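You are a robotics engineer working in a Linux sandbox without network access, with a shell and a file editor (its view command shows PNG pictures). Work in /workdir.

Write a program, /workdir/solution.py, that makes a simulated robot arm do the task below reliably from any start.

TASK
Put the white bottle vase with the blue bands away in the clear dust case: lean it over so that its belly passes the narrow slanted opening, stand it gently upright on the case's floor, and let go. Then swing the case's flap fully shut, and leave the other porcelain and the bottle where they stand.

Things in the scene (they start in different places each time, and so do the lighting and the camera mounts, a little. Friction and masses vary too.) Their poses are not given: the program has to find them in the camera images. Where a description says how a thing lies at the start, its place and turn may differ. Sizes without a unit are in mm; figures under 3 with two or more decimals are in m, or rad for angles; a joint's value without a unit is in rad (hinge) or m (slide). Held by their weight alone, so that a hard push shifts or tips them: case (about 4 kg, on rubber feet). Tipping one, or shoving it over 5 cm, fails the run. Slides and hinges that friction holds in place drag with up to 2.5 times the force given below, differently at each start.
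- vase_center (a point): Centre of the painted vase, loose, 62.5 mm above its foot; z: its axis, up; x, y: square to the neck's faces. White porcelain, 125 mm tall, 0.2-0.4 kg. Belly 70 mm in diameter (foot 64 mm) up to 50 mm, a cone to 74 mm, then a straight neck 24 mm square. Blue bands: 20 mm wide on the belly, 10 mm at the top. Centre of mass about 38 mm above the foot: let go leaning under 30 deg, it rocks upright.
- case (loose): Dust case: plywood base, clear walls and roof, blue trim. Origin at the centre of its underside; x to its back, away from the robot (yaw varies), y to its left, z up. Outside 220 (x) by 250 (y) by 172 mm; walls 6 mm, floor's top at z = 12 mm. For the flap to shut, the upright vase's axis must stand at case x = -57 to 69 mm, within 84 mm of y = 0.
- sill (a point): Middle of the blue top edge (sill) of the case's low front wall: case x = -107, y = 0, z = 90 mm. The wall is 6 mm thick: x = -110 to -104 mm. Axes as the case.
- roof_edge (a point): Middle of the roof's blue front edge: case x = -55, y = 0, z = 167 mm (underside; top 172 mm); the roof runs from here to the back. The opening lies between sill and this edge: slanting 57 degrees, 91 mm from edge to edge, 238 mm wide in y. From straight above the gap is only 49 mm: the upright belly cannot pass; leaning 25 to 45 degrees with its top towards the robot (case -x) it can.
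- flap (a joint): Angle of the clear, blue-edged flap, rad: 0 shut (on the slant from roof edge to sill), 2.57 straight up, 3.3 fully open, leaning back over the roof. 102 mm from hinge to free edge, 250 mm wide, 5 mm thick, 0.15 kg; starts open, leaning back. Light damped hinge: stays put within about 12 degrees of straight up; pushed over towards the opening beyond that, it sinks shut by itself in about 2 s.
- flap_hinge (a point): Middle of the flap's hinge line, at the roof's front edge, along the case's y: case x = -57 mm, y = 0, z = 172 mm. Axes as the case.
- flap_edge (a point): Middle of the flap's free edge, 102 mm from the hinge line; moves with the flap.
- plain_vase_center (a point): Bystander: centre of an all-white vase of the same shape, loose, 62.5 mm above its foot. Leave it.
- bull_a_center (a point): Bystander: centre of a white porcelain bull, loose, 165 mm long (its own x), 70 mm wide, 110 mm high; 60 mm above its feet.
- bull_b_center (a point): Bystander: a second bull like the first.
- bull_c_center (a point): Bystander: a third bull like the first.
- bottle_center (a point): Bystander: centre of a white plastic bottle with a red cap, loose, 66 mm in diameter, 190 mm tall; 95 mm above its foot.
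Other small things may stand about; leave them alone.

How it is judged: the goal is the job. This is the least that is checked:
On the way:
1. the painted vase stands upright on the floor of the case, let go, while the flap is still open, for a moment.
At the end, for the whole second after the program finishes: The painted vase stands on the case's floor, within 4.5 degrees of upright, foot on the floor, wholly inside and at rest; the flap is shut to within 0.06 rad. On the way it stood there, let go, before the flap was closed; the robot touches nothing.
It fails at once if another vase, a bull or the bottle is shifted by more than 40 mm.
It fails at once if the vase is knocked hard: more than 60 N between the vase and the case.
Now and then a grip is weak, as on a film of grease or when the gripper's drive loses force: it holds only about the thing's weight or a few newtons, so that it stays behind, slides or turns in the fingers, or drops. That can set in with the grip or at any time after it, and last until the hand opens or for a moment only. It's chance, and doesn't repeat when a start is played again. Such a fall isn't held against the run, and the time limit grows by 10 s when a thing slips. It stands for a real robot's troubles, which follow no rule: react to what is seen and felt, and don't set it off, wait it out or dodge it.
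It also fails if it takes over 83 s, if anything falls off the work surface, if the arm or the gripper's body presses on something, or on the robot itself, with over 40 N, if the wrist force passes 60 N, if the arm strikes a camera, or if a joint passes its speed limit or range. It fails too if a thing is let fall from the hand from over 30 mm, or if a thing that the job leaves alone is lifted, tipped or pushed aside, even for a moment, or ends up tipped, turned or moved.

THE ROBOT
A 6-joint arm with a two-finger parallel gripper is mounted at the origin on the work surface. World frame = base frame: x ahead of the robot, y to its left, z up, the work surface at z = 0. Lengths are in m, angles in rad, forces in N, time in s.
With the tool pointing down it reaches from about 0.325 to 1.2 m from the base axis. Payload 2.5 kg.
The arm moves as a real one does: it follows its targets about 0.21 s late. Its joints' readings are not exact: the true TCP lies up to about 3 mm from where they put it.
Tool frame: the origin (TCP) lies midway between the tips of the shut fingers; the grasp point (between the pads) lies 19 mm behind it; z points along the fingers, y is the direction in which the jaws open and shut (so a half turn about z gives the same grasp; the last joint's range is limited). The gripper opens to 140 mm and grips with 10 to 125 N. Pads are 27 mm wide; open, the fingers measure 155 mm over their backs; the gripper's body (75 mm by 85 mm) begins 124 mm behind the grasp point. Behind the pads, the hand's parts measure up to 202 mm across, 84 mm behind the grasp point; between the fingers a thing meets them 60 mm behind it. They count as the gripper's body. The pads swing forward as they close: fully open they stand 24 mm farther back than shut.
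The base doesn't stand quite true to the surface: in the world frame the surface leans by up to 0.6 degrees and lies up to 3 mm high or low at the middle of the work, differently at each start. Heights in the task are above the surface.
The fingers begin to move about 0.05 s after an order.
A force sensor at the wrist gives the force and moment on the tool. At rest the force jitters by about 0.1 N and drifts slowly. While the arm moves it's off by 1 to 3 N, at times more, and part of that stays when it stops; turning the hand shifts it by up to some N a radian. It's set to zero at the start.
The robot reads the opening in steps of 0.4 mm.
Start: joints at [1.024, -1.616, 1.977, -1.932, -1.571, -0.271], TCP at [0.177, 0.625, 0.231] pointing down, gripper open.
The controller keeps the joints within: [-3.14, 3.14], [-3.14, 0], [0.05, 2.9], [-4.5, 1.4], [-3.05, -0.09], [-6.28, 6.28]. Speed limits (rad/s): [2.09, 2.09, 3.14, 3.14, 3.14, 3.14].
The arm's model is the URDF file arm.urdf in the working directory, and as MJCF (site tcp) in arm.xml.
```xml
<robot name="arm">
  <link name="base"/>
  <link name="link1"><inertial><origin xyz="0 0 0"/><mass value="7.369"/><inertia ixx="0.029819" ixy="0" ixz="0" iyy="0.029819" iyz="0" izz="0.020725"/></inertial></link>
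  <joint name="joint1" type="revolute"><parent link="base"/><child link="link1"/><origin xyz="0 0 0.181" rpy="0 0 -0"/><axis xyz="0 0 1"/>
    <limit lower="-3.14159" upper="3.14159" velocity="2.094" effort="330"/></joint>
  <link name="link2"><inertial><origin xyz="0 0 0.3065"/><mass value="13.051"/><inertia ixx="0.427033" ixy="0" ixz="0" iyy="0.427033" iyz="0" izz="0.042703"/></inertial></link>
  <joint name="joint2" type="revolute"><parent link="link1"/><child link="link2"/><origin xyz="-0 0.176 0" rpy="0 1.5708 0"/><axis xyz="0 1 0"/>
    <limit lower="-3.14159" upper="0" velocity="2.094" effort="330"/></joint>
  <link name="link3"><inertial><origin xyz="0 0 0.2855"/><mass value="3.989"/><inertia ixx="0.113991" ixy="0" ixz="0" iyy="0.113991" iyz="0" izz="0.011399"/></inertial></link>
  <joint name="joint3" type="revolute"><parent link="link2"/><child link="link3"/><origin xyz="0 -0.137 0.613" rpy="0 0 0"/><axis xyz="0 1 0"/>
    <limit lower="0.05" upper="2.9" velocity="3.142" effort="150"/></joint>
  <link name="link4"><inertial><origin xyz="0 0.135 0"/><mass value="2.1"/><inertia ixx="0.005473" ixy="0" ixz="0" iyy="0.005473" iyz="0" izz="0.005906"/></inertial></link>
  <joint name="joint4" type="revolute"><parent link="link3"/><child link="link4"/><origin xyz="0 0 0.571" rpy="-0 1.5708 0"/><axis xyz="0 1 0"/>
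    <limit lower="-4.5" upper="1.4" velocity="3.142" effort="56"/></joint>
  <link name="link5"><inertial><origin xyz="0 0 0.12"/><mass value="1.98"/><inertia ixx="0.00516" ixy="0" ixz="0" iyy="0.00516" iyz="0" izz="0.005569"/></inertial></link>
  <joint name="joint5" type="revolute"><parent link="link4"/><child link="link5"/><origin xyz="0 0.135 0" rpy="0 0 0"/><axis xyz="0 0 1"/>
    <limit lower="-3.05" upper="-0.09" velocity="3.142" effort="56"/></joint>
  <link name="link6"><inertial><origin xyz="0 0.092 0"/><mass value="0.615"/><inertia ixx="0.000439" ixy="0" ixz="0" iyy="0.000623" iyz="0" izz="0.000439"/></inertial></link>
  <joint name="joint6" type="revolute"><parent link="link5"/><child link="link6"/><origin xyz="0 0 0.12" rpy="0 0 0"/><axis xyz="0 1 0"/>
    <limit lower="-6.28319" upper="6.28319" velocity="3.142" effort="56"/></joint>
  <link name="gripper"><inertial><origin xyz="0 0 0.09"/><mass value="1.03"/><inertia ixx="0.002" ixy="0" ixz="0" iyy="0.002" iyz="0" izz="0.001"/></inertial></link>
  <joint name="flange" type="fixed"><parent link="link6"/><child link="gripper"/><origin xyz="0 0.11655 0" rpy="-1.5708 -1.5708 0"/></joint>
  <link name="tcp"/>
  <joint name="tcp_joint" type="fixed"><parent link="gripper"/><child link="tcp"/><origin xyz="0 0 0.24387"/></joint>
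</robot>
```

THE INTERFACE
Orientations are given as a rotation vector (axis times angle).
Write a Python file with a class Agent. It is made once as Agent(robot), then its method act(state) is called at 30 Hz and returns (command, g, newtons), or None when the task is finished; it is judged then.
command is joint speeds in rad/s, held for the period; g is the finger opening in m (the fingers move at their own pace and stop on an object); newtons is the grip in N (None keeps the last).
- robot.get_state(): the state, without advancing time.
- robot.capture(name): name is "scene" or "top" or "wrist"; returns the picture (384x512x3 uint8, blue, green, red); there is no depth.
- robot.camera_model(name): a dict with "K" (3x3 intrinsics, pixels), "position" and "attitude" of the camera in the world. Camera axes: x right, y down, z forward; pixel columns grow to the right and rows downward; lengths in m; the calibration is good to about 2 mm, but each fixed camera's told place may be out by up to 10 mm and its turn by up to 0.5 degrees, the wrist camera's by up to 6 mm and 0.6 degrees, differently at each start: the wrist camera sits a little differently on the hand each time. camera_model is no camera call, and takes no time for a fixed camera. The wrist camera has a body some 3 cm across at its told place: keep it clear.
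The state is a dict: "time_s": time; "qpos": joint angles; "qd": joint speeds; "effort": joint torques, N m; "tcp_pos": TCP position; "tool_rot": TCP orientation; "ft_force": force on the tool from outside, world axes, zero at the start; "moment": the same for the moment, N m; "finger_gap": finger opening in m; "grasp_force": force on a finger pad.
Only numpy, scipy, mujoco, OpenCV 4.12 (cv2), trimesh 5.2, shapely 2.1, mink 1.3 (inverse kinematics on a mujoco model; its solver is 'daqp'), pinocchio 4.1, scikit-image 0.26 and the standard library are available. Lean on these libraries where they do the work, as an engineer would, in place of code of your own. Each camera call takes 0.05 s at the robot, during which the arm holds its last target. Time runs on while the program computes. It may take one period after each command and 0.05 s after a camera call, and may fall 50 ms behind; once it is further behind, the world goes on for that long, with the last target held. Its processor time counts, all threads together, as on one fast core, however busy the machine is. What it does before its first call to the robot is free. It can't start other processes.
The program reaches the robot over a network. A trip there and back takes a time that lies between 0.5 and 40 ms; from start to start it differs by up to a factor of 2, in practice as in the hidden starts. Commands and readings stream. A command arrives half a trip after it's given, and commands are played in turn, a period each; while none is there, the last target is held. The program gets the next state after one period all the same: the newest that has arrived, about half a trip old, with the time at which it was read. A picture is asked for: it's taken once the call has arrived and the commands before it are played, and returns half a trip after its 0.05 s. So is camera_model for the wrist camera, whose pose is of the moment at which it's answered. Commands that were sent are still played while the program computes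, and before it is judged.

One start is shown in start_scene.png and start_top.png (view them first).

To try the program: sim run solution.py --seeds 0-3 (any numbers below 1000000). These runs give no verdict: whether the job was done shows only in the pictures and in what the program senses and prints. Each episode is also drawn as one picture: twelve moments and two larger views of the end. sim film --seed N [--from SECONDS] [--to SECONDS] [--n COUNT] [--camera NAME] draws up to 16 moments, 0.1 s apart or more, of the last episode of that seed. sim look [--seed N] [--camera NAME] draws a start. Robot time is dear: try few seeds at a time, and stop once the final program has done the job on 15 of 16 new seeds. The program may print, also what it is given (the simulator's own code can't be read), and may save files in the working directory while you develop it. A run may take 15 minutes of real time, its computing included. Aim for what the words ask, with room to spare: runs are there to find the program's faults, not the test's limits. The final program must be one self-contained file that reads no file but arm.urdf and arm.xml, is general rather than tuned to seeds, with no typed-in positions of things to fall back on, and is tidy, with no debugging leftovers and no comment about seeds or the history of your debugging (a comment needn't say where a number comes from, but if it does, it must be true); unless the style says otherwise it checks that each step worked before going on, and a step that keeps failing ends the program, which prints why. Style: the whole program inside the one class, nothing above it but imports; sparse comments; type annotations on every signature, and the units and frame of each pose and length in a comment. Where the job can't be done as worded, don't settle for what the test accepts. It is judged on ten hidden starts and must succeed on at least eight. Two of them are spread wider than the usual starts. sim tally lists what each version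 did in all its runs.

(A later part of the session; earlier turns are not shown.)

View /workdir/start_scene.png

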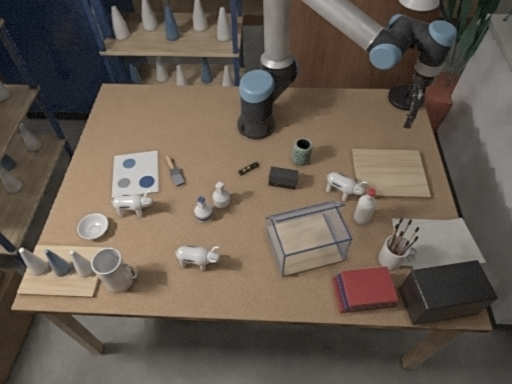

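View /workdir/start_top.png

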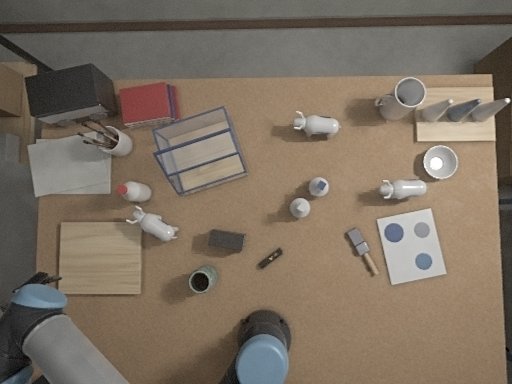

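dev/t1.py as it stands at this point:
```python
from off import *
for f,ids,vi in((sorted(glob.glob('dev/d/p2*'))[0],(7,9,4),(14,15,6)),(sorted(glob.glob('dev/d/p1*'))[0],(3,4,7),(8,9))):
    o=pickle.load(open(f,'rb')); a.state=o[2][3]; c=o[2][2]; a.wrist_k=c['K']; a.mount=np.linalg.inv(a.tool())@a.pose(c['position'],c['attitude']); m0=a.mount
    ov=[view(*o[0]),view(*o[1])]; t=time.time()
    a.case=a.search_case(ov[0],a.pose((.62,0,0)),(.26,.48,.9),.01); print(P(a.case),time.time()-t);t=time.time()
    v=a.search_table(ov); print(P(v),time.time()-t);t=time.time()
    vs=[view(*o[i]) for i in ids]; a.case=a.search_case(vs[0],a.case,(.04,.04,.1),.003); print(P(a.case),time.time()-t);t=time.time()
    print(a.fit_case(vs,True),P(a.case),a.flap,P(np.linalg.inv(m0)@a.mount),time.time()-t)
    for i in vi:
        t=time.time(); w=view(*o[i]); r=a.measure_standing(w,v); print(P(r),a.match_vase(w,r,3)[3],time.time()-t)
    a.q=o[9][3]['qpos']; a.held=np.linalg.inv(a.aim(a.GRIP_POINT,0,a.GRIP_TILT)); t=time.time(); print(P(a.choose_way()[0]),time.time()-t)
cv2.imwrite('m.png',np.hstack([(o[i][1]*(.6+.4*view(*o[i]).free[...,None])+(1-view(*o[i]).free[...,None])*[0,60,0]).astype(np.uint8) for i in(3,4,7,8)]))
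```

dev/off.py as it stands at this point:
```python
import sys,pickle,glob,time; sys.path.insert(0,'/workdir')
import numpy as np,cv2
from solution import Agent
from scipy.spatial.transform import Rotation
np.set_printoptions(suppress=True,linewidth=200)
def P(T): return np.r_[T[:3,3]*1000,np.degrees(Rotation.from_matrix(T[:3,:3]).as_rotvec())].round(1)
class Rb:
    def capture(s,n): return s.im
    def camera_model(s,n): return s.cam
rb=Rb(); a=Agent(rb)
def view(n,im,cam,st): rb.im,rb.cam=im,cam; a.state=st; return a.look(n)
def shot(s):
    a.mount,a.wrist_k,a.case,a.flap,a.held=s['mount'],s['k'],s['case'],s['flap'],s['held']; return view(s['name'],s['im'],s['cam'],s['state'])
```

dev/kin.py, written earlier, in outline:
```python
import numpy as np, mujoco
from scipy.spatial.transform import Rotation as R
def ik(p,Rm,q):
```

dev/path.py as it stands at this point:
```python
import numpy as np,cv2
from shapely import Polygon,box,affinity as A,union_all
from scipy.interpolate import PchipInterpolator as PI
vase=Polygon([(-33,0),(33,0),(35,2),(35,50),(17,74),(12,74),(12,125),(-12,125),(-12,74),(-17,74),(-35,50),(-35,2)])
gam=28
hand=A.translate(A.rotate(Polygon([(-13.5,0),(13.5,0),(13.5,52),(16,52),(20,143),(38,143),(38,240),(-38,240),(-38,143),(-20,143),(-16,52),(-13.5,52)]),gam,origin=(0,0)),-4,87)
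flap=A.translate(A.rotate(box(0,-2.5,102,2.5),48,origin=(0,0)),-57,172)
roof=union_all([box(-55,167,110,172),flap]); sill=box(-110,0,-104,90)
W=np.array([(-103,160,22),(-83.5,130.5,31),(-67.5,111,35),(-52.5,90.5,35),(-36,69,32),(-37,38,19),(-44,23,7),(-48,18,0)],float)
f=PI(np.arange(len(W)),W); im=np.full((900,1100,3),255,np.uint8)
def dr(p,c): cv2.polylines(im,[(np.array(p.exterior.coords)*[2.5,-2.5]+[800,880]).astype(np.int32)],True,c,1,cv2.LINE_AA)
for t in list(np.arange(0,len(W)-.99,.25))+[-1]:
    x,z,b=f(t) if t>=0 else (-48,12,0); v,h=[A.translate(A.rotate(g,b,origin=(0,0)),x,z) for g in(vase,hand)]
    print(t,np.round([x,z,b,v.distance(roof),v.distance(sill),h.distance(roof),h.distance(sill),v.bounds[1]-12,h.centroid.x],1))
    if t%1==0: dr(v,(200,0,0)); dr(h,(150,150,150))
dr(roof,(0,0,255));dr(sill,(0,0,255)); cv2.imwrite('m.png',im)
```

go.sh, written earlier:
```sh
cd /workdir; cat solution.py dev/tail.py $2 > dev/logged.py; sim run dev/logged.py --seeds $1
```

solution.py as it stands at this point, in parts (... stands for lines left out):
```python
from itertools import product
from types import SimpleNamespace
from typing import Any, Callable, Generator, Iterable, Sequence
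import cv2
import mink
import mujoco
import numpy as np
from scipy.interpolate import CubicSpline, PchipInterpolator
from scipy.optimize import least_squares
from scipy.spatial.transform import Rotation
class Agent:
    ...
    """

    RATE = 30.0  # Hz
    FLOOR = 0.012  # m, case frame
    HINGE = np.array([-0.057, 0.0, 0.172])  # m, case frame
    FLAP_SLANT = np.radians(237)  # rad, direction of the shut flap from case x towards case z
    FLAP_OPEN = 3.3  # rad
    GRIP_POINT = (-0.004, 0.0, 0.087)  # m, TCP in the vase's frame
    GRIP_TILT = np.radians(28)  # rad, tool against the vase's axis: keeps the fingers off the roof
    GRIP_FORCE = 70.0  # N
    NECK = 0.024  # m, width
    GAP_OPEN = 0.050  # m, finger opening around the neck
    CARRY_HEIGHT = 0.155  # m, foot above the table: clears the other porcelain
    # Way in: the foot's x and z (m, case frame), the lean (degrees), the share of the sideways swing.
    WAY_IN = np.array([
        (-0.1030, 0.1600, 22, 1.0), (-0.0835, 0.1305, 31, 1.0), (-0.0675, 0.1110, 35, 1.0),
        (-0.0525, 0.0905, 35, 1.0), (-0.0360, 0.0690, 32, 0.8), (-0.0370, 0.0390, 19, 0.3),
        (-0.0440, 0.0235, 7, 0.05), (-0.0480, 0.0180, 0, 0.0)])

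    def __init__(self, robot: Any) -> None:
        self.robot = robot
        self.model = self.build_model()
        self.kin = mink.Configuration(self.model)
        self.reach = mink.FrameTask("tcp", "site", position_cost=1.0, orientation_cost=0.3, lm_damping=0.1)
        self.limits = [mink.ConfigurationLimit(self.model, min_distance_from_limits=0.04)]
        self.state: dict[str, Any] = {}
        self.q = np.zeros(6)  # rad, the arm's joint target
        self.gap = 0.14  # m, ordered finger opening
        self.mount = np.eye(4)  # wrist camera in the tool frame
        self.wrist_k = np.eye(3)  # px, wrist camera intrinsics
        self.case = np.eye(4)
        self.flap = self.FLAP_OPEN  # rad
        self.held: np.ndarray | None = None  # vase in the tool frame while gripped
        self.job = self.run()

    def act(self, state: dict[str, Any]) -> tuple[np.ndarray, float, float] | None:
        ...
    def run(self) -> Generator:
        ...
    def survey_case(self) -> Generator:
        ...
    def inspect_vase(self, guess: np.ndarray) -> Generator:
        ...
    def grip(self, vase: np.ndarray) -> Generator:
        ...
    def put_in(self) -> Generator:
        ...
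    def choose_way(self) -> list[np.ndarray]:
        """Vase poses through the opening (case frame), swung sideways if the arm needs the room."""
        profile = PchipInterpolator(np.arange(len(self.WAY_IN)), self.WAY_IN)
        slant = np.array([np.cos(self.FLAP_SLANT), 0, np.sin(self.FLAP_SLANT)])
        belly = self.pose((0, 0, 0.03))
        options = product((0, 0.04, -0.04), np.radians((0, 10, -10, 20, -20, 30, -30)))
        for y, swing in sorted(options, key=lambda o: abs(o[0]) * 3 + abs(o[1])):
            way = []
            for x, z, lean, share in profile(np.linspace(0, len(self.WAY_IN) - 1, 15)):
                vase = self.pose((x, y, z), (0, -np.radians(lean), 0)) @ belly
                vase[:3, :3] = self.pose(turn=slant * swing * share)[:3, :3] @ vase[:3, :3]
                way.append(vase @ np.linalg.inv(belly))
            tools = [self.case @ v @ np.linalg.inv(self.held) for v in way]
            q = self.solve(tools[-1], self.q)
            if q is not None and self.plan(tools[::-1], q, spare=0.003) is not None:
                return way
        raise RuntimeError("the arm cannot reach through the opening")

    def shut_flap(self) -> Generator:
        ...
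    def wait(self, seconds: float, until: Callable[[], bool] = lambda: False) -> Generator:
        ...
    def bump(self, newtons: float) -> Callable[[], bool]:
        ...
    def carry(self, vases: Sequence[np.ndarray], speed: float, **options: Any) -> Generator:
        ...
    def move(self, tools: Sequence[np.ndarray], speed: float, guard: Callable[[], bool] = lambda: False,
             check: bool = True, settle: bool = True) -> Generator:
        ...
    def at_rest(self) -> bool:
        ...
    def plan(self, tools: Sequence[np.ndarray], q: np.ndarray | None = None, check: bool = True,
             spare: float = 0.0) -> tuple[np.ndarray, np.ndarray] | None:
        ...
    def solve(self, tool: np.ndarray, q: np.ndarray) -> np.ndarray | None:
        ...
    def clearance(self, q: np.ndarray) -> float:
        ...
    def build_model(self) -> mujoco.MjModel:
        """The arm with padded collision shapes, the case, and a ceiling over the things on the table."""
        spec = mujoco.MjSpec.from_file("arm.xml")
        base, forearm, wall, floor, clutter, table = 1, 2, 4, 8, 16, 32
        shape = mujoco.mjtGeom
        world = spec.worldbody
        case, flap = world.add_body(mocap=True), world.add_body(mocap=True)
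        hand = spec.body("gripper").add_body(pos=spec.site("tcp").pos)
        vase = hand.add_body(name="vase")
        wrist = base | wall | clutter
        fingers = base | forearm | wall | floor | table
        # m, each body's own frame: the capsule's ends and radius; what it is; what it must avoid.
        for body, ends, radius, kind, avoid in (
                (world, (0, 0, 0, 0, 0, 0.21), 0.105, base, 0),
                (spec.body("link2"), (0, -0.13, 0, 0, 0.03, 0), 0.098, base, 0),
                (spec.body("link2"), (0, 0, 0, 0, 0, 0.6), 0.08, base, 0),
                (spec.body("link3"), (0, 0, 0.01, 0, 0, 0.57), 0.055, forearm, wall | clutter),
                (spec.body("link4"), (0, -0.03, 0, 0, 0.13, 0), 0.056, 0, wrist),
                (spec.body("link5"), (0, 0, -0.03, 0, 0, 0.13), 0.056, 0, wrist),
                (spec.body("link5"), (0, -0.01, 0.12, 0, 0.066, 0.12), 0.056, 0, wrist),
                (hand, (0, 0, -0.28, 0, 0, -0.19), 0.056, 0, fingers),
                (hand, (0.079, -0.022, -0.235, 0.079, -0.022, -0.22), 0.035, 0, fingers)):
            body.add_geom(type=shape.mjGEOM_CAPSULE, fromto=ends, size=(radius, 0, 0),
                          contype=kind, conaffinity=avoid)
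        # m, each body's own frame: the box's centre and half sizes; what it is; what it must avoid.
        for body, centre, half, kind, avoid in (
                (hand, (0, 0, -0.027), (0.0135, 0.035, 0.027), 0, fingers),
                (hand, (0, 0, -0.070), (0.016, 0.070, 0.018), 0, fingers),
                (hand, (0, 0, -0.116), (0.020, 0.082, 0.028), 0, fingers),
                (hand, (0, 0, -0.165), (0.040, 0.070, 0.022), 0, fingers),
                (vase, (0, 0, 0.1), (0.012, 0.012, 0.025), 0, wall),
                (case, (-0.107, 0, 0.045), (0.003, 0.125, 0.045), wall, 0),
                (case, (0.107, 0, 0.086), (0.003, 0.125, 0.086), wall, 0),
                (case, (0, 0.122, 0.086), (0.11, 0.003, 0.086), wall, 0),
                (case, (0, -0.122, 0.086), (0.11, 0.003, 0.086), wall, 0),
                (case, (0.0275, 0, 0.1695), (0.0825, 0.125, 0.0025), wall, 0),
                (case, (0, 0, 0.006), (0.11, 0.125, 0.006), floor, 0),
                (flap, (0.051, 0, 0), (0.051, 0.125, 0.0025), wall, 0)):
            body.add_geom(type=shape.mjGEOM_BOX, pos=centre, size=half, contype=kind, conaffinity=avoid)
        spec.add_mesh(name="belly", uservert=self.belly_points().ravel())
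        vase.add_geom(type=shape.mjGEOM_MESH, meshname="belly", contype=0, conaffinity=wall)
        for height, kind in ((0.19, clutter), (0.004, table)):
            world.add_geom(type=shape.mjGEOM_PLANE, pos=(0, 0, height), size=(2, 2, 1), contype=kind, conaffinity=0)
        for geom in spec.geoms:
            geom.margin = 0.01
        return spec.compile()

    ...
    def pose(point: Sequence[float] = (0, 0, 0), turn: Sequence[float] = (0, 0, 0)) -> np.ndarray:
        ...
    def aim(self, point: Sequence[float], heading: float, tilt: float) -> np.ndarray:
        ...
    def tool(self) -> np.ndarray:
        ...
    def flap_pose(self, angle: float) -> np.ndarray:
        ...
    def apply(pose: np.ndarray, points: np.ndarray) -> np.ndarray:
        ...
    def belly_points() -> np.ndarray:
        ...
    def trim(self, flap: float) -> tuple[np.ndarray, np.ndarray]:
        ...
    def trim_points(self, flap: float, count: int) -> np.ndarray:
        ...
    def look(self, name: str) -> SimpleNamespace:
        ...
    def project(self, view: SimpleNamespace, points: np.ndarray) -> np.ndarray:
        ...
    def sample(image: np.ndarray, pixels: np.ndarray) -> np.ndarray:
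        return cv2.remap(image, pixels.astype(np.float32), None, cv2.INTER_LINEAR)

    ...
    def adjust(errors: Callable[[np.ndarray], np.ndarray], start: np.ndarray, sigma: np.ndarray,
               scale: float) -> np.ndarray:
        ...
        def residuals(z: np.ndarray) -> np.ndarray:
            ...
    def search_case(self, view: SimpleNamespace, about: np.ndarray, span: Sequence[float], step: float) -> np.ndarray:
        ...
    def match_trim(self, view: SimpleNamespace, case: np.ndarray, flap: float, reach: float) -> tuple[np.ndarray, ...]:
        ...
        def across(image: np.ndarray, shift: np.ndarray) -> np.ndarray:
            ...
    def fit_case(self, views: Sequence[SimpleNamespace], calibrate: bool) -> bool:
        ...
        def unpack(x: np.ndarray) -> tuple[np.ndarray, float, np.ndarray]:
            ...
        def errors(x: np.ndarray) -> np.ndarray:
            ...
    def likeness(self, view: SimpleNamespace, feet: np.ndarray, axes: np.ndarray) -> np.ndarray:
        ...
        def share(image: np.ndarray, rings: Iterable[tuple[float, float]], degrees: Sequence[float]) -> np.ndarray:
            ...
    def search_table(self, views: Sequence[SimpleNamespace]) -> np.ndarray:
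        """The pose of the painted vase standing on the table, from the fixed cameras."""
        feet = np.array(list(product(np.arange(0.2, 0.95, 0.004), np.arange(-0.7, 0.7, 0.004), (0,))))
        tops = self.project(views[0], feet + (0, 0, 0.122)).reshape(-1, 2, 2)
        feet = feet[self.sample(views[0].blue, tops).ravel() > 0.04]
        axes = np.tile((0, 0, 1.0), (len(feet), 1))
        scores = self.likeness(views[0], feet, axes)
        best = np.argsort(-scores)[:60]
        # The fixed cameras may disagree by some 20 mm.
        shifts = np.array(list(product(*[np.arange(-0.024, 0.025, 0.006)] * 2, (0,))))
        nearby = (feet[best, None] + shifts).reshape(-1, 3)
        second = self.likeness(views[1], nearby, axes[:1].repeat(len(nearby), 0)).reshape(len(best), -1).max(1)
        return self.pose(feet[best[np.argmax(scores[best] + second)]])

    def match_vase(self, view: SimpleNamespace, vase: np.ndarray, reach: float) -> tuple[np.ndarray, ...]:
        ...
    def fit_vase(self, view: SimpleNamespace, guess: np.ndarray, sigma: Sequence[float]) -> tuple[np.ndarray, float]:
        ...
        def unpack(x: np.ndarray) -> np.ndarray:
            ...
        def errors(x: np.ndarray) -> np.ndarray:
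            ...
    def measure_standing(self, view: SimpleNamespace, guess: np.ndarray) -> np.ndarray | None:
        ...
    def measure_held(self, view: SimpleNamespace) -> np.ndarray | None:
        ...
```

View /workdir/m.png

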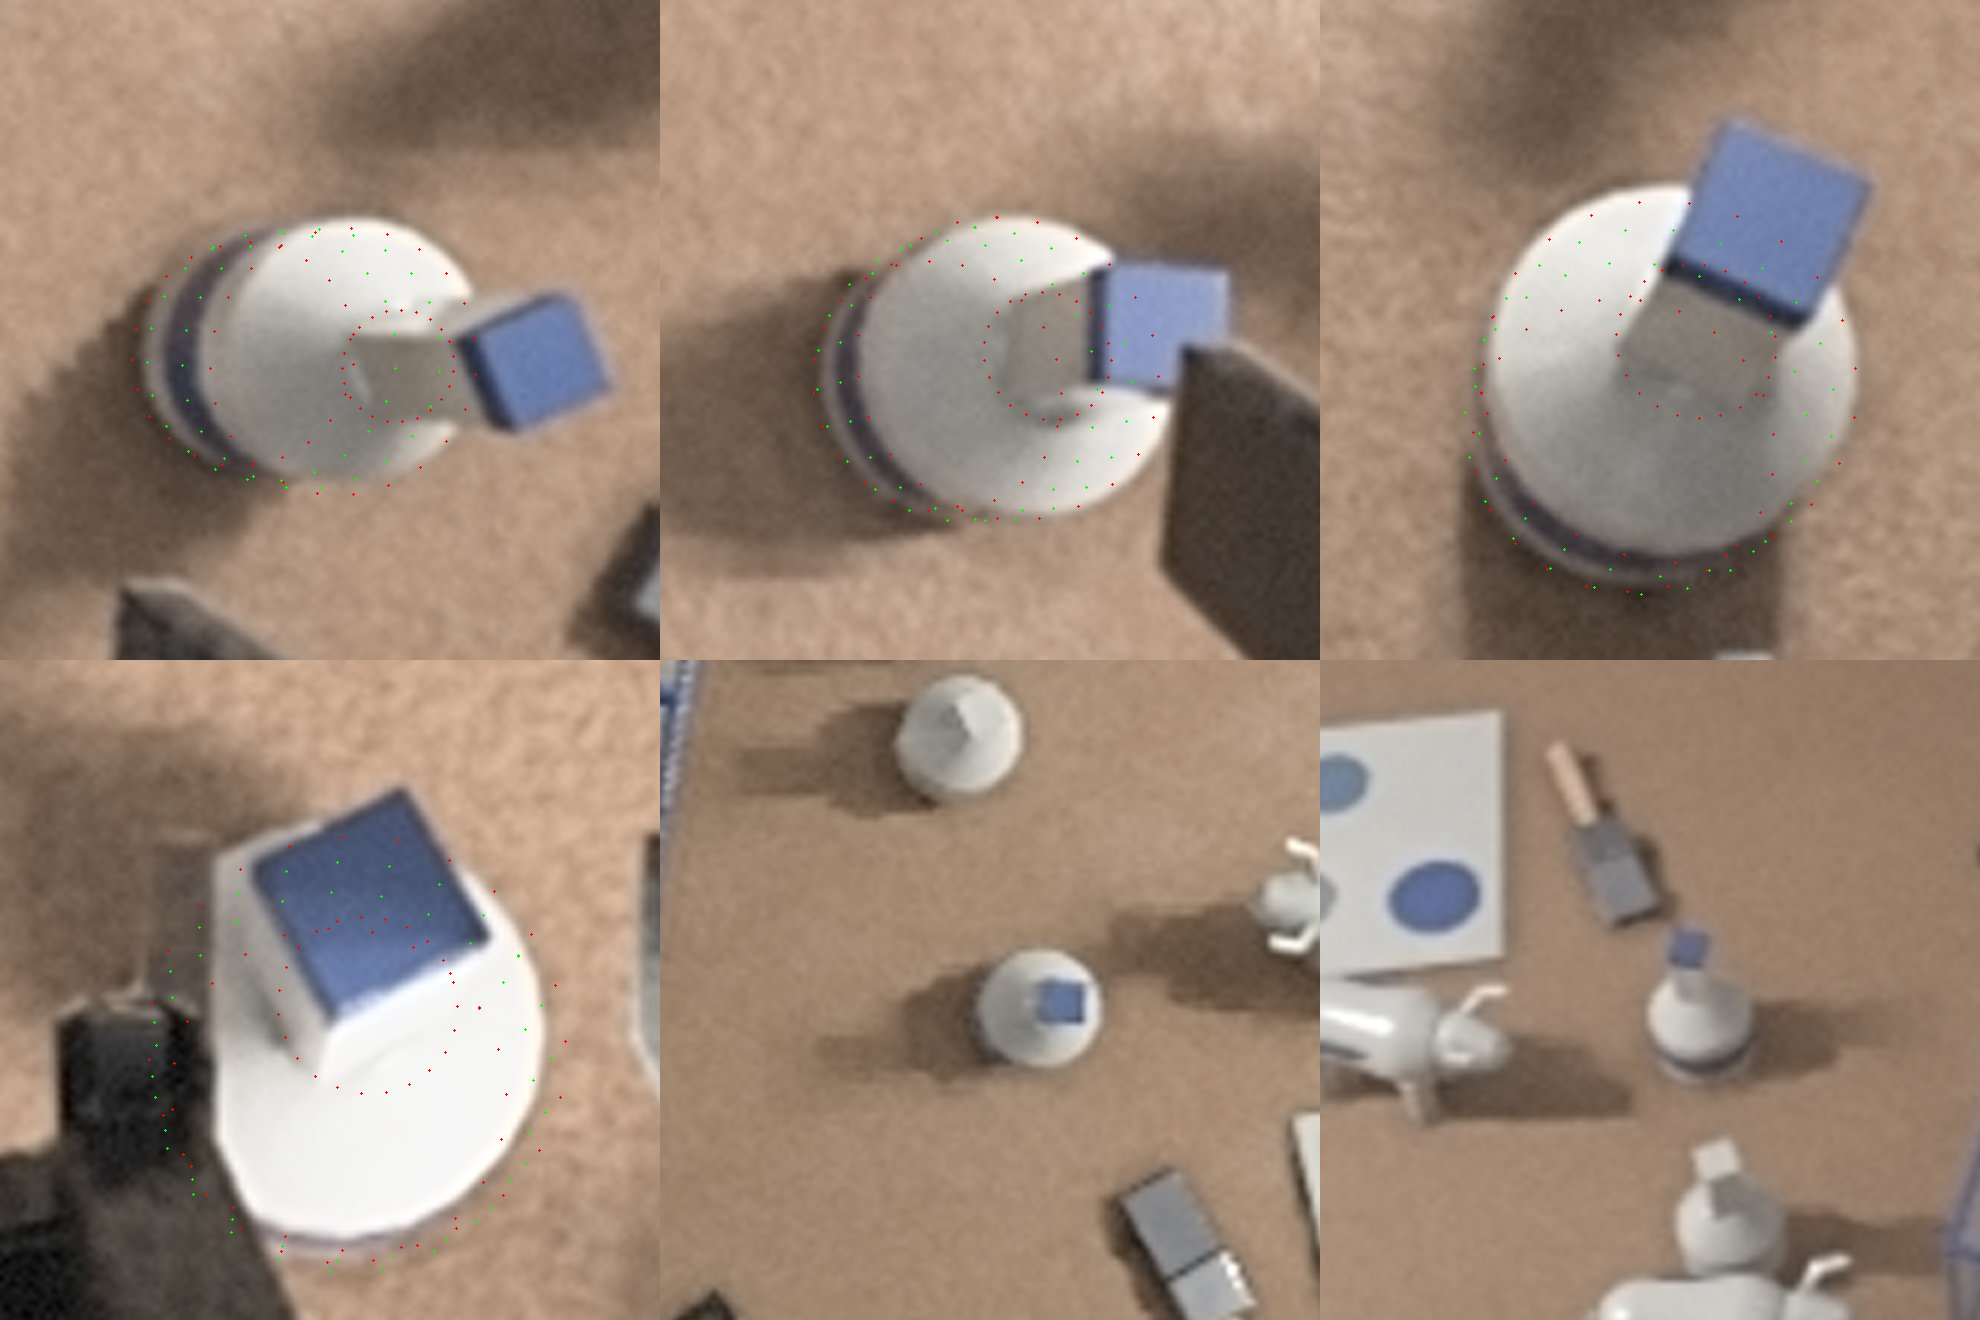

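```bash
cd /workdir; python3 - <<'E'
s=open('solution.py').read()
s=s.replace("""        return cv2.remap(image, pixels.astype(np.float32), None, cv2.INTER_LINEAR)
""","""        blocks = np.array_split(pixels.astype(np.float32), len(pixels) // 30000 + 1)  # remap's size limit
        return np.concatenate([cv2.remap(image, block, None, cv2.INTER_LINEAR) for block in blocks])
""").replace("feet + (0, 0, 0.122)).reshape(-1, 2, 2)","feet[:, None] + (0, 0, 0.122))")
open('solution.py','w').write(s)
E
python3 dev/t1.py
```

View /workdir/m.png

```text
[660.   90.    0.    0.    0.  -11.9] 0.3329451084136963
[ 488. -248.    0.    0.    0.    0.] 0.04867124557495117
[644.  92.   0.   0.   0. -11.] 0.02553272247314453
True [644.6  93.6   1.5   0.4   0.1 -10.6] 3.3265024093682913 [-2.9 -2.3  2.4  0.1  0.4 -0.2] 0.06153154373168945
[ 483.8 -247.    -1.9    0.3   -0.2   -6.2] 0.9139705882352941 0.05553245544433594
[ 483.2 -237.4   -4.6   -0.1   -0.1   -2.7] 0.8625 0.061118364334106445
[ 483.5 -247.1   -1.9    0.2    0.2   -6.1] 0.9170454545454545 0.05216693878173828
Traceback (most recent call last):
  File "/workdir/dev/t1.py", line 11, in <module>
    a.q=o[9][3]['qpos']; a.held=np.linalg.inv(a.aim(a.GRIP_POINT,0,a.GRIP_TILT)); t=time.time(); print(P(a.choose_way()[0]),time.time()-t)
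                                                                                                         ~~~~~~~~~~~~^^
  File "/workdir/solution.py", line 169, in choose_way
    raise RuntimeError("the arm cannot reach through the opening")
RuntimeError: the arm cannot reach through the opening
```

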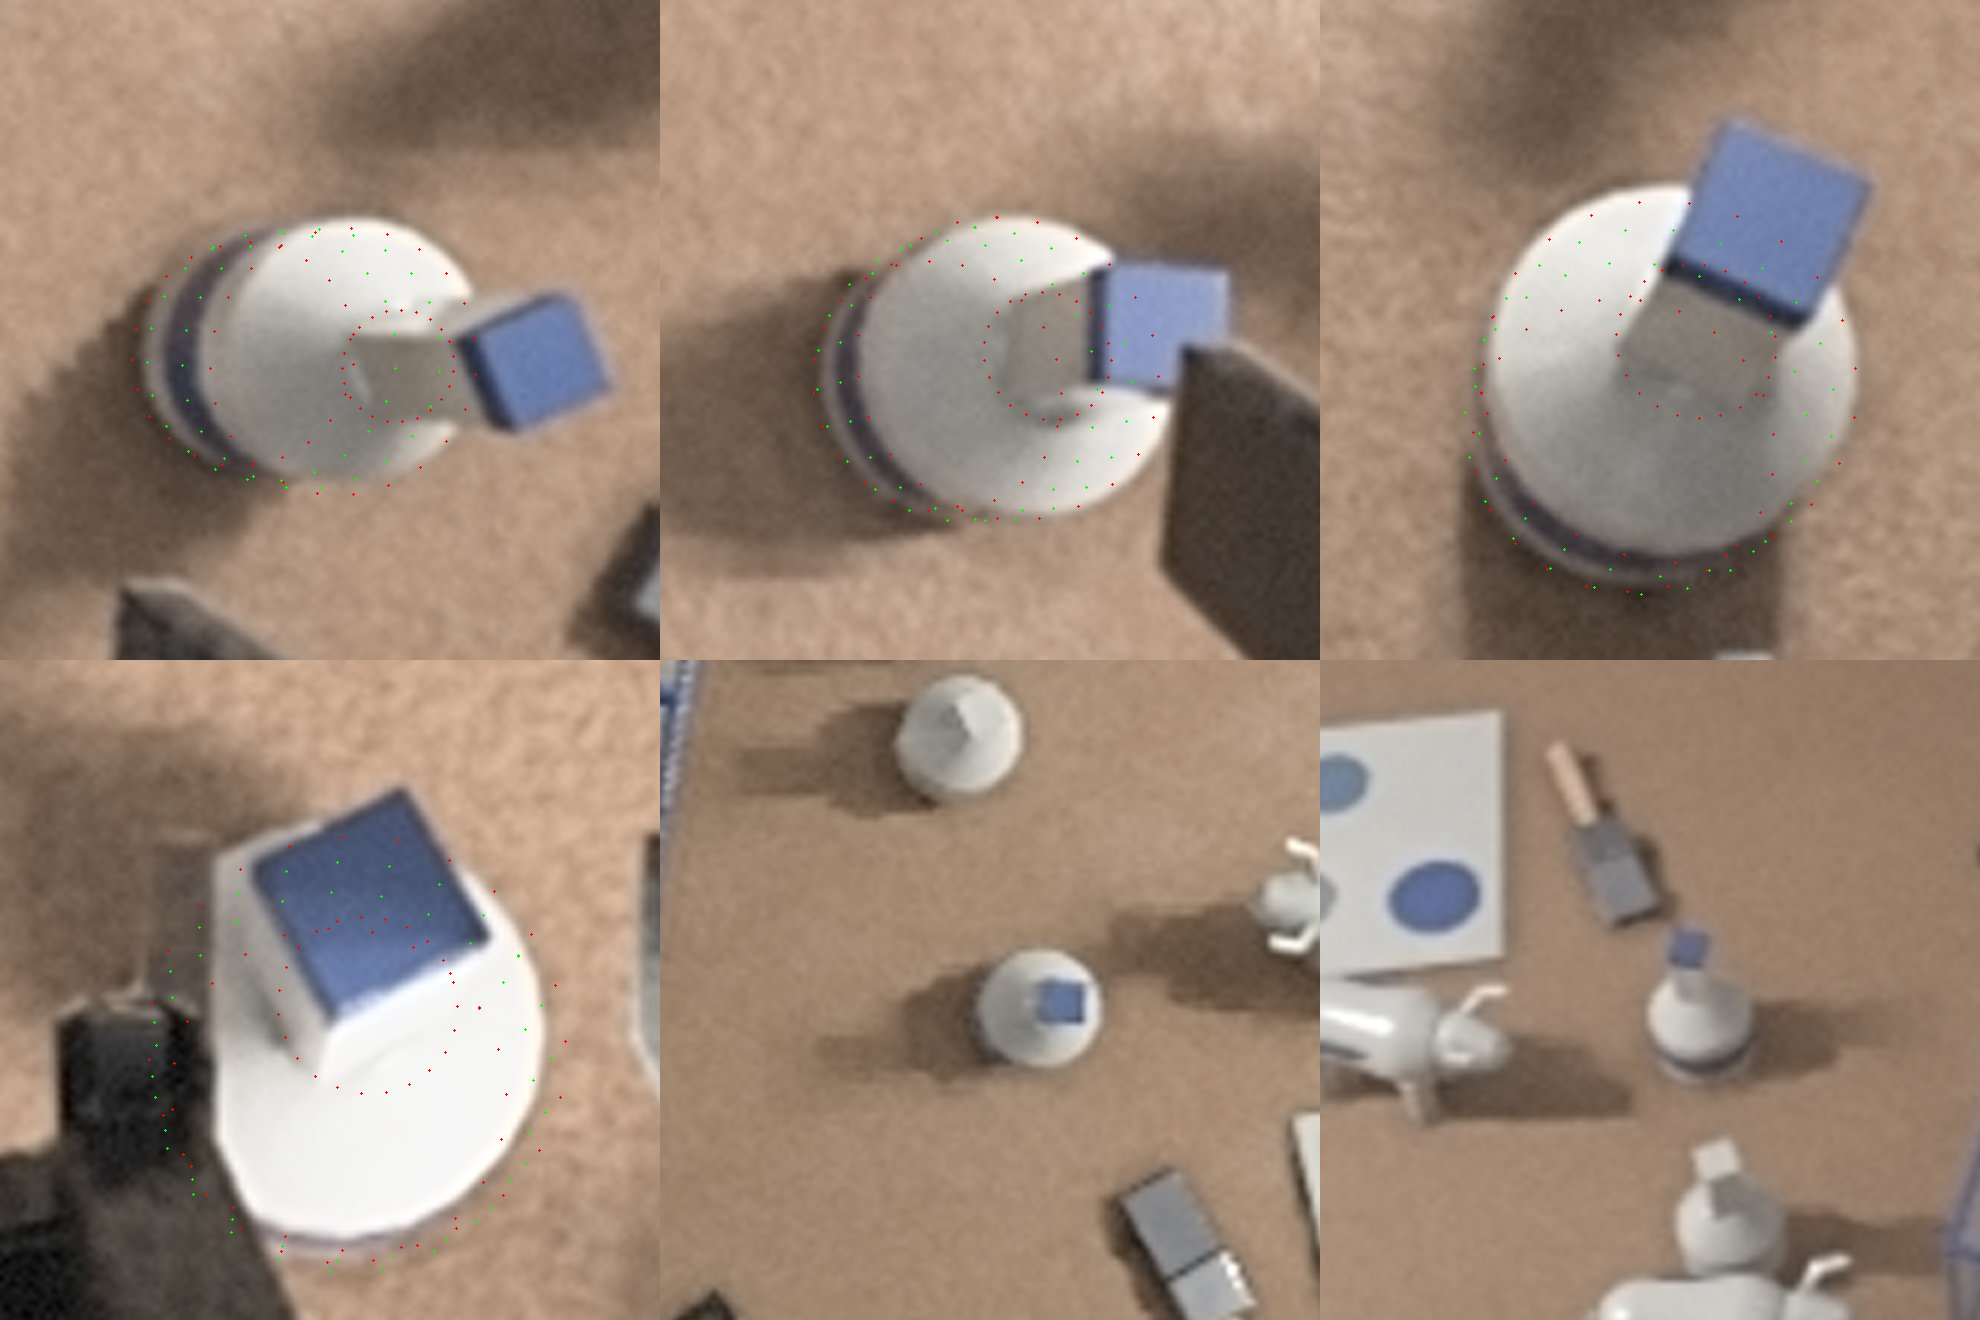

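```bash
cd /workdir; cat > dev/t2.py <<'E'
from off import *
import mujoco
from kin import ik,d
o=pickle.load(open(sorted(glob.glob('dev/d/p2*'))[0],'rb'))
q0,q1=o[14][3]['qpos'],o[15][3]['qpos']
for u in np.linspace(0,1,11):
    a.kin.update(q0+(q1-q0)*u); print(a.kin.data.site_xpos[0].round(3))
a.case=a.pose((.6446,.0936,.0015),(0,0,-.185)); a.q=o[9][3]['qpos']; a.held=np.linalg.inv(a.aim(a.GRIP_POINT,0,a.GRIP_TILT))
q=a.q
for x,z,l,s in a.WAY_IN[::-1]:
    q=a.solve(a.case@a.pose((x,0.04,z),(0,-np.radians(l),0))@np.linalg.inv(a.held),q)
    if q is None: print('noik');break
    print(q.round(2),a.clearance(q),[(*c.geom,round(c.dist,4)) for c in a.kin.data.contact if c.dist<.008])
print([(i,a.model.geom_bodyid[i],a.model.geom_size[i]) for i in range(a.model.ngeom)])
E
python3 dev/t2.py | sed 's/np.int32//g'
```

```text
[ 0.5  -0.15  0.17]
[ 0.495 -0.16   0.152]
[ 0.49  -0.168  0.138]
[ 0.484 -0.175  0.127]
[ 0.48  -0.182  0.119]
[ 0.477 -0.189  0.115]
[ 0.475 -0.196  0.115]
[ 0.475 -0.205  0.119]
[ 0.476 -0.217  0.126]
[ 0.478 -0.231  0.137]
[ 0.48 -0.25  0.15]
[-0.   -1.66  2.5  -2.88 -1.66  0.16] 0.0016148572646364906 [((13), (19), 0.0016), ((13), (19), 0.0016)]
[ 0.02 -1.65  2.57 -3.09 -1.69  0.17] 0.007187795418075474 [((13), (19), 0.0072), ((13), (19), 0.0072)]
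[ 0.06 -1.57  2.68 -3.49 -1.75  0.17] 0.009000130226006223 []
[ 0.12 -1.37  2.77 -3.99 -1.83  0.15] -0.05197681492413959 [((1), (5), -0.0243), ((1), (6), -0.0263), ((1), (6), -0.0263), ((1), (7), -0.052)]
[ 0.15 -1.38  2.8  -4.06 -1.87  0.16] -0.05340219605066813 [((1), (5), -0.025), ((1), (6), -0.027), ((1), (6), -0.027), ((1), (7), -0.0534), ((17), (16), 0.0075)]
[ 0.17 -1.49  2.81 -3.96 -1.89  0.17] -0.03267876496736894 [((1), (5), -0.0044), ((1), (6), -0.0063), ((1), (6), -0.0063), ((1), (7), -0.0327), ((21), (16), 0.0074)]
[ 0.17 -1.72  2.78 -3.63 -1.87  0.19] 0.008230922604598942 []
[ 0.14 -2.    2.67 -3.09 -1.82  0.21] 0.01 []
[(0, (0), array([0.105, 0.105, 0.   ])), (1, (0), array([2., 2., 1.])), (2, (0), array([2., 2., 1.])), (3, (2), array([0.098, 0.08 , 0.   ])), (4, (2), array([0.08, 0.3 , 0.  ])), (5, (3), array([0.055, 0.28 , 0.   ])), (6, (4), array([0.056, 0.08 , 0.   ])), (7, (5), array([0.056, 0.08 , 0.   ])), (8, (5), array([0.056, 0.038, 0.   ])), (9, (8), array([0.056, 0.045, 0.   ])), (10, (8), array([0.035 , 0.0075, 0.    ])), (11, (8), array([0.0135, 0.035 , 0.027 ])), (12, (8), array([0.016, 0.07 , 0.018])), (13, (8), array([0.02 , 0.082, 0.028])), (14, (8), array([0.04 , 0.07 , 0.022])), (15, (9), array([0.012, 0.012, 0.025])), (16, (9), array([0.035     , 0.035     , 0.04194166])), (17, (10), array([0.003, 0.125, 0.045])), (18, (10), array([0.003, 0.125, 0.086])), (19, (10), array([0.11 , 0.003, 0.086])), (20, (10), array([0.11 , 0.003, 0.086])), (21, (10), array([0.0825, 0.125 , 0.0025])), (22, (10), array([0.11 , 0.125, 0.006])), (23, (11), array([0.051 , 0.125 , 0.0025]))]
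```

```bash
cd /workdir; python3 - <<'E'
s=open('solution.py').read()
s=s.replace("""                (case, (0, 0.122, 0.086), (0.11, 0.003, 0.086), wall, 0),
                (case, (0, -0.122, 0.086), (0.11, 0.003, 0.086), wall, 0),
""","")
s=s.replace("""        spec.add_mesh(name="belly\"""","""        profile = ((-0.11, 0), (-0.11, 0.093), (-0.058, 0.172), (0.11, 0.172), (0.11, 0))  # m, case x and z
        spec.add_mesh(name="side", uservert=[c for x, z in profile for y in (-0.003, 0.003) for c in (x, y, z)])
        for y in (-0.122, 0.122):
            case.add_geom(type=shape.mjGEOM_MESH, meshname="side", pos=(0, y, 0), contype=wall, conaffinity=0)
        spec.add_mesh(name="belly\"""").replace("(0.016, 0.070, 0.018)","(0.016, 0.066, 0.018)").replace("(0.020, 0.082, 0.028)","(0.020, 0.076, 0.028)")
open('solution.py','w').write(s)
E
cat > dev/t3.py <<'E'
from off import *
from scipy.optimize import least_squares
o=pickle.load(open(sorted(glob.glob('dev/d/p1*'))[0],'rb'))
t,s=view(*o[0]),view(*o[1]); print('pot',least_squares(lambda x:np.r_[a.project(t,x)-(194.4,287.3),a.project(s,x)-(300.3,142)],[.2,.2,.1]).x)
a.model.geom_pos[1,2]=0.0
for gam,bs in((28,1),(25,33/35)):
  a.held=np.linalg.inv(a.aim(a.GRIP_POINT,0,np.radians(gam)))
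  for c in[(.626,.19,20),(.644,.093,-11),(.62,.2,-12),(.6,.05,15),(.6,.05,-20),(.66,.1,0),(.58,.1,10),(.6,.2,30)]:
    a.case=a.pose((c[0],c[1],0),(0,0,np.radians(c[2]))); out=[]
    slant = np.array([np.cos(a.FLAP_SLANT), 0, np.sin(a.FLAP_SLANT)]); belly=a.pose((0,0,.03))
    for sw in(0,10,-10,20,-20,30,-30):
      for y in(0,.04,-.04):
        q=o[7][3]['qpos']; lo=1;q0=None;L=0
        for x,z,l,sh in a.WAY_IN[::-1]:
            v=a.pose((x,y,z),(0,-np.radians(l*bs),0))@belly; v[:3,:3]=a.pose(turn=slant*np.radians(sw)*sh)[:3,:3]@v[:3,:3]
            q=a.solve(a.case@v@np.linalg.inv(belly)@np.linalg.inv(a.held),q)
            if q is None or a.clearance(q)<.002: lo=0;break
            lo=min(lo,a.kin.data.body('link4').xpos[2]-.046-.02); L+=0 if q0 is None else abs(q-q0).max(); q0=q
        if lo: out.append((sw,int(y*1000),int(lo*1000),round(float(L),1)))
    print(gam,c,out)
E
python3 dev/t3.py
```

```text
pot [0.20285441 0.22766697 0.08950351]
28 (0.626, 0.19, 20) [(-20, -40, 228, 2.0), (30, 0, 119, 2.6), (30, 40, 121, 2.5), (30, -40, 117, 2.7), (-30, 0, 239, 2.1), (-30, 40, 230, 2.3), (-30, -40, 246, 2.0)]
28 (0.644, 0.093, -11) [(0, 40, 151, 2.2), (10, 0, 151, 2.1), (10, 40, 154, 2.0), (10, -40, 149, 2.3), (20, 0, 151, 2.0), (20, 40, 156, 1.9), (20, -40, 147, 2.1), (30, 0, 153, 2.1), (30, 40, 160, 1.9), (30, -40, 146, 2.2)]
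28 (0.62, 0.2, -12) [(0, 0, 156, 2.0), (0, 40, 158, 1.9), (0, -40, 153, 2.1), (10, 0, 163, 1.8), (10, 40, 167, 1.6), (10, -40, 159, 1.9), (-10, 0, 146, 2.3), (-10, 40, 147, 2.2), (20, 0, 171, 1.7), (20, 40, 177, 1.6), (20, -40, 165, 1.9), (30, 0, 184, 1.8), (30, 40, 193, 1.8), (30, -40, 175, 1.9)]
28 (0.6, 0.05, 15) [(-20, 0, 262, 2.0), (-20, -40, 269, 1.9), (-30, 0, 271, 2.0), (-30, 40, 263, 2.0), (-30, -40, 278, 1.9)]
28 (0.6, 0.05, -20) [(0, 40, 154, 2.1), (10, 0, 157, 2.1), (10, 40, 161, 1.9), (10, -40, 154, 2.3), (20, 0, 163, 2.0), (20, 40, 169, 1.8), (20, -40, 157, 2.1), (30, 0, 172, 2.0), (30, 40, 181, 1.9), (30, -40, 163, 2.2)]
28 (0.66, 0.1, 0) [(10, 40, 147, 2.2), (20, 0, 139, 2.2), (20, 40, 142, 2.1), (20, -40, 137, 2.4), (30, 0, 129, 2.3), (30, 40, 135, 2.2), (30, -40, 125, 2.3)]
28 (0.58, 0.1, 10) []
28 (0.6, 0.2, 30) [(-10, -40, 242, 1.8), (-20, 0, 256, 1.9), (-20, 40, 249, 2.0), (-20, -40, 262, 1.8), (-30, 0, 264, 1.9), (-30, 40, 257, 2.0), (-30, -40, 271, 1.8)]
25 (0.626, 0.19, 20) [(20, 40, 169, 2.2), (-20, 0, 240, 1.8), (-20, -40, 251, 1.7), (30, 0, 153, 2.3), (30, 40, 157, 2.2), (30, -40, 151, 2.4), (-30, 0, 261, 1.9), (-30, 40, 252, 2.0), (-30, -40, 267, 1.8)]
25 (0.644, 0.093, -11) [(0, 0, 183, 2.0), (0, 40, 185, 1.9), (10, 0, 185, 1.8), (10, 40, 188, 1.7), (10, -40, 183, 2.0), (20, 0, 187, 1.8), (20, 40, 191, 1.7), (20, -40, 183, 1.9), (30, 0, 189, 1.8), (30, 40, 196, 1.8), (30, -40, 183, 2.0)]
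25 (0.62, 0.2, -12) [(0, 0, 189, 1.8), (0, 40, 191, 1.7), (0, -40, 187, 1.9), (10, 0, 197, 1.6), (10, 40, 201, 1.5), (10, -40, 193, 1.7), (-10, 0, 180, 2.0), (-10, 40, 181, 1.9), (20, 0, 206, 1.6), (20, 40, 212, 1.5), (20, -40, 200, 1.7), (30, 0, 218, 1.7), (30, 40, 226, 1.6), (30, -40, 210, 1.8)]
25 (0.6, 0.05, 15) [(-10, -40, 276, 1.7), (-20, 0, 279, 1.8), (-20, 40, 272, 1.9), (-20, -40, 286, 1.7), (-30, 0, 287, 1.8), (-30, 40, 280, 1.9), (-30, -40, 294, 1.7)]
25 (0.6, 0.05, -20) [(0, 40, 188, 1.9), (10, 0, 191, 1.8), (10, 40, 195, 1.7), (10, -40, 187, 2.0), (20, 0, 197, 1.8), (20, 40, 203, 1.6), (20, -40, 191, 1.9), (30, 0, 207, 1.8), (30, 40, 215, 1.7), (30, -40, 198, 1.9)]
25 (0.66, 0.1, 0) [(10, 0, 181, 2.0), (10, 40, 181, 1.9), (20, 0, 174, 2.0), (20, 40, 178, 1.9), (20, -40, 172, 2.1), (30, 0, 167, 2.1), (30, 40, 174, 2.0), (30, -40, 162, 2.1), (-30, -40, 228, 2.0)]
25 (0.58, 0.1, 10) [(-20, -40, 269, 2.0), (30, 40, 162, 2.4), (-30, 0, 268, 2.1), (-30, -40, 277, 1.9)]
25 (0.6, 0.2, 30) [(-10, 0, 254, 1.7), (-10, -40, 261, 1.6), (-20, 0, 275, 1.7), (-20, 40, 269, 1.8), (-20, -40, 281, 1.6), (-30, 0, 283, 1.8), (-30, 40, 276, 1.8), (-30, -40, 288, 1.7)]
```

```bash
cd /workdir; sed -i 's/^gam=28/gam=25/; s/,-4,87)/,-5,86)/; s/^W=.*/W=np.array([(-103,160,21),(-83,130.5,29.5),(-67,111,33),(-52.3,88.5,33),(-36,67,30),(-37,37,18),(-45,22.5,6.5),(-49,18,0)],float)/; s/(-48,12,0)/(-49,12,0)/' dev/path.py; python3 dev/path.py | awk 'NR%2==1 || NR>27'
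python3 - <<'E'
s=open('solution.py').read()
a=s.index("        (-0.1030"); b=s.index("\n\n    def __init__")
s=s[:a]+"""        (-0.1030, 0.1600, 21, 1.0), (-0.0830, 0.1305, 29.5, 1.0), (-0.0670, 0.1110, 33, 1.0),
        (-0.0523, 0.0885, 33, 1.0), (-0.0360, 0.0670, 30, 0.8), (-0.0370, 0.0380, 18, 0.3),
        (-0.0450, 0.0230, 6.5, 0.05), (-0.0490, 0.0180, 0, 0.0)])"""+s[b:]
s=s.replace("(-0.004, 0.0, 0.087)","(-0.005, 0.0, 0.086)").replace("np.radians(28)","np.radians(25)").replace("((0.19, clutter)","((0.145, clutter)").replace("30, -30)))","30, -30, 40, -40)))")
open('solution.py','w').write(s)
E
python3 dev/t1.py && sh dev/go.sh 0
```

```text
0.0 [-103.   160.    21.    12.2   62.8  102.1  143.9  136.2 -244.3]
0.5 [ -92.5  143.9   26.     8.3   41.2   87.4  123.   117.4 -249. ]
1.0 [ -83.   130.5   29.5    7.3   24.3   74.7  105.6  102.3 -249.5]
1.5 [ -74.7  120.4   31.9    6.3   13.1   64.7   92.1   91.  -247.6]
2.0 [ -67.   111.    33.     5.6    7.5   55.1   80.4   81.  -242.8]
2.5 [ -59.7   99.9   33.     6.6    7.6   45.2   68.3   69.9 -235.5]
3.0 [ -52.3   88.5   33.    14.8    7.5   37.6   56.5   58.5 -228.1]
3.5 [ -42.2   78.1   32.1   20.4   11.    29.5   47.2   48.6 -215.7]
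4.0 [ -36.    67.    30.    21.5   13.    26.7   40.1   38.5 -203.8]
4.5 [ -36.3   51.3   24.9   19.    14.9   31.1   32.6   25.4 -189.5]
5.0 [ -37.    37.    18.    11.8   18.3   30.2   31.2   14.8 -168.7]
5.5 [ -40.6   28.2   11.8   14.    18.9   25.2   32.     9.4 -151.2]
6.0 [ -45.    22.5    6.5   18.9   18.6   19.2   33.4    6.8 -136.6]
6.5 [ -47.4   19.4    2.7   22.2   19.3   13.4   35.6    5.8 -124.9]
6.75 [ -48.3   18.4    1.2   23.4   19.6   10.8   36.6    5.7 -120.1]
7.0 [ -49.    18.     0.    24.    20.     8.5   37.7    6.  -116.2]
-1 [ -49.    12.     0.    30.    20.    10.7   35.2    0.  -116.2]
[660.   90.    0.    0.    0.  -11.9] 0.3531148433685303
[ 488. -248.    0.    0.    0.    0.] 0.06877994537353516
[644.  92.   0.   0.   0. -11.] 0.03221774101257324
True [644.6  93.6   1.5   0.4   0.1 -10.6] 3.3265024093682913 [-2.9 -2.3  2.4  0.1  0.4 -0.2] 0.08419084548950195
[ 483.8 -247.    -1.9    0.3   -0.2   -6.2] 0.9139705882352941 0.08533334732055664
[ 483.2 -237.4   -4.6   -0.1   -0.1   -2.7] 0.8625 0.09213995933532715
[ 483.5 -247.1   -1.9    0.2    0.2   -6.1] 0.9170454545454545 0.08271121978759766
[-103.    0.  160.    0.  -21.    0.] 0.015257835388183594
[620. 200.   0.   0.   0.  19.] 0.4272947311401367
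[612. -64.   0.   0.   0.   0.] 0.0783231258392334
[625.  193.    0.    0.    0.   21.2] 0.0398709774017334
True [629.  191.9  -1.1   0.1   0.1  21.3] 3.328225803375011 [-0.  -1.4  0.9  0.4  0.1 -0.2] 0.10621333122253418
[619.5 -72.6  -4.1   0.1   0.3  28.6] 0.9125 0.10112524032592773
[619.8 -72.   -4.9   0.2   0.3  27.7] 0.9743589743589743 0.1039743423461914
[-104.2    8.3  160.8   13.8  -20.8   14.6] 0.15934419631958008
seed 0: ran (43.21 s, 0.23 s of it while the program computed)
  peaks (forces smoothed over 0.04 s; joint_speed as a share of its limit): {'wrist_N': 6.71, 'joint_speed': 0.47}
  printed:
      7.0 case True [644.6  93.2   0.8   0.4   0.1 -10.7] d [-0.1  4.3  0.8  0.4  0.1 -1. ] flap 3.322 [-3.1 -1.2  3.   0.2  0.5 -0.1]
      9.4 standing (array([ -95. , -364.7,   -3. ,   -0.4,   -0.2,    6. ]), array([-4.4,  0.5, -4.2])) [np.float64(1.0), np.float64(1.0), np.float64(1.0)]
     13.6 held [-0.9  0.3  1.6  0.4 -0.1  0.1] [1.0] gap 0.02142 68.5
     14.9 held [-1.   0.3  1.9  0.4 -0.1  0.3] [1.0] gap 0.02142 68.3
     14.9 way [-103.    0.  160.    0.  -21.    0.]
     20.4 held [-0.5  0.1  0.1  0.3 -0.1  0.4] [0.61] gap 0.02142 68.3
     20.4 case True  d [ 0.6  0.2  0.6  0.   0.  -0. ] flap 3.345 
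     27.1 held [-0.5  0.1  0.1  0.3 -0.1  0.4] [0.06] gap 0.02142 68.3
     30.1 guard [-49.4  -0.    8.2  -0.    0.1   0. ] [ 2.1 -2.1 -0.5]
     33.2 standing (array([-47. ,  -0.1,   8. ,  -0.3,   0. ,  -1.8]), array([ 2.4, -0.6, -0.2])) [np.float64(0.59), np.float64(0.34), np.float64(0.59)]
     41.9 end cpu 1.0 /workdir/dev/d/r_1799224859269190718.pkl
seed 0 drawn, picture: /workdir/pics/film_5_0.png
1 run
```

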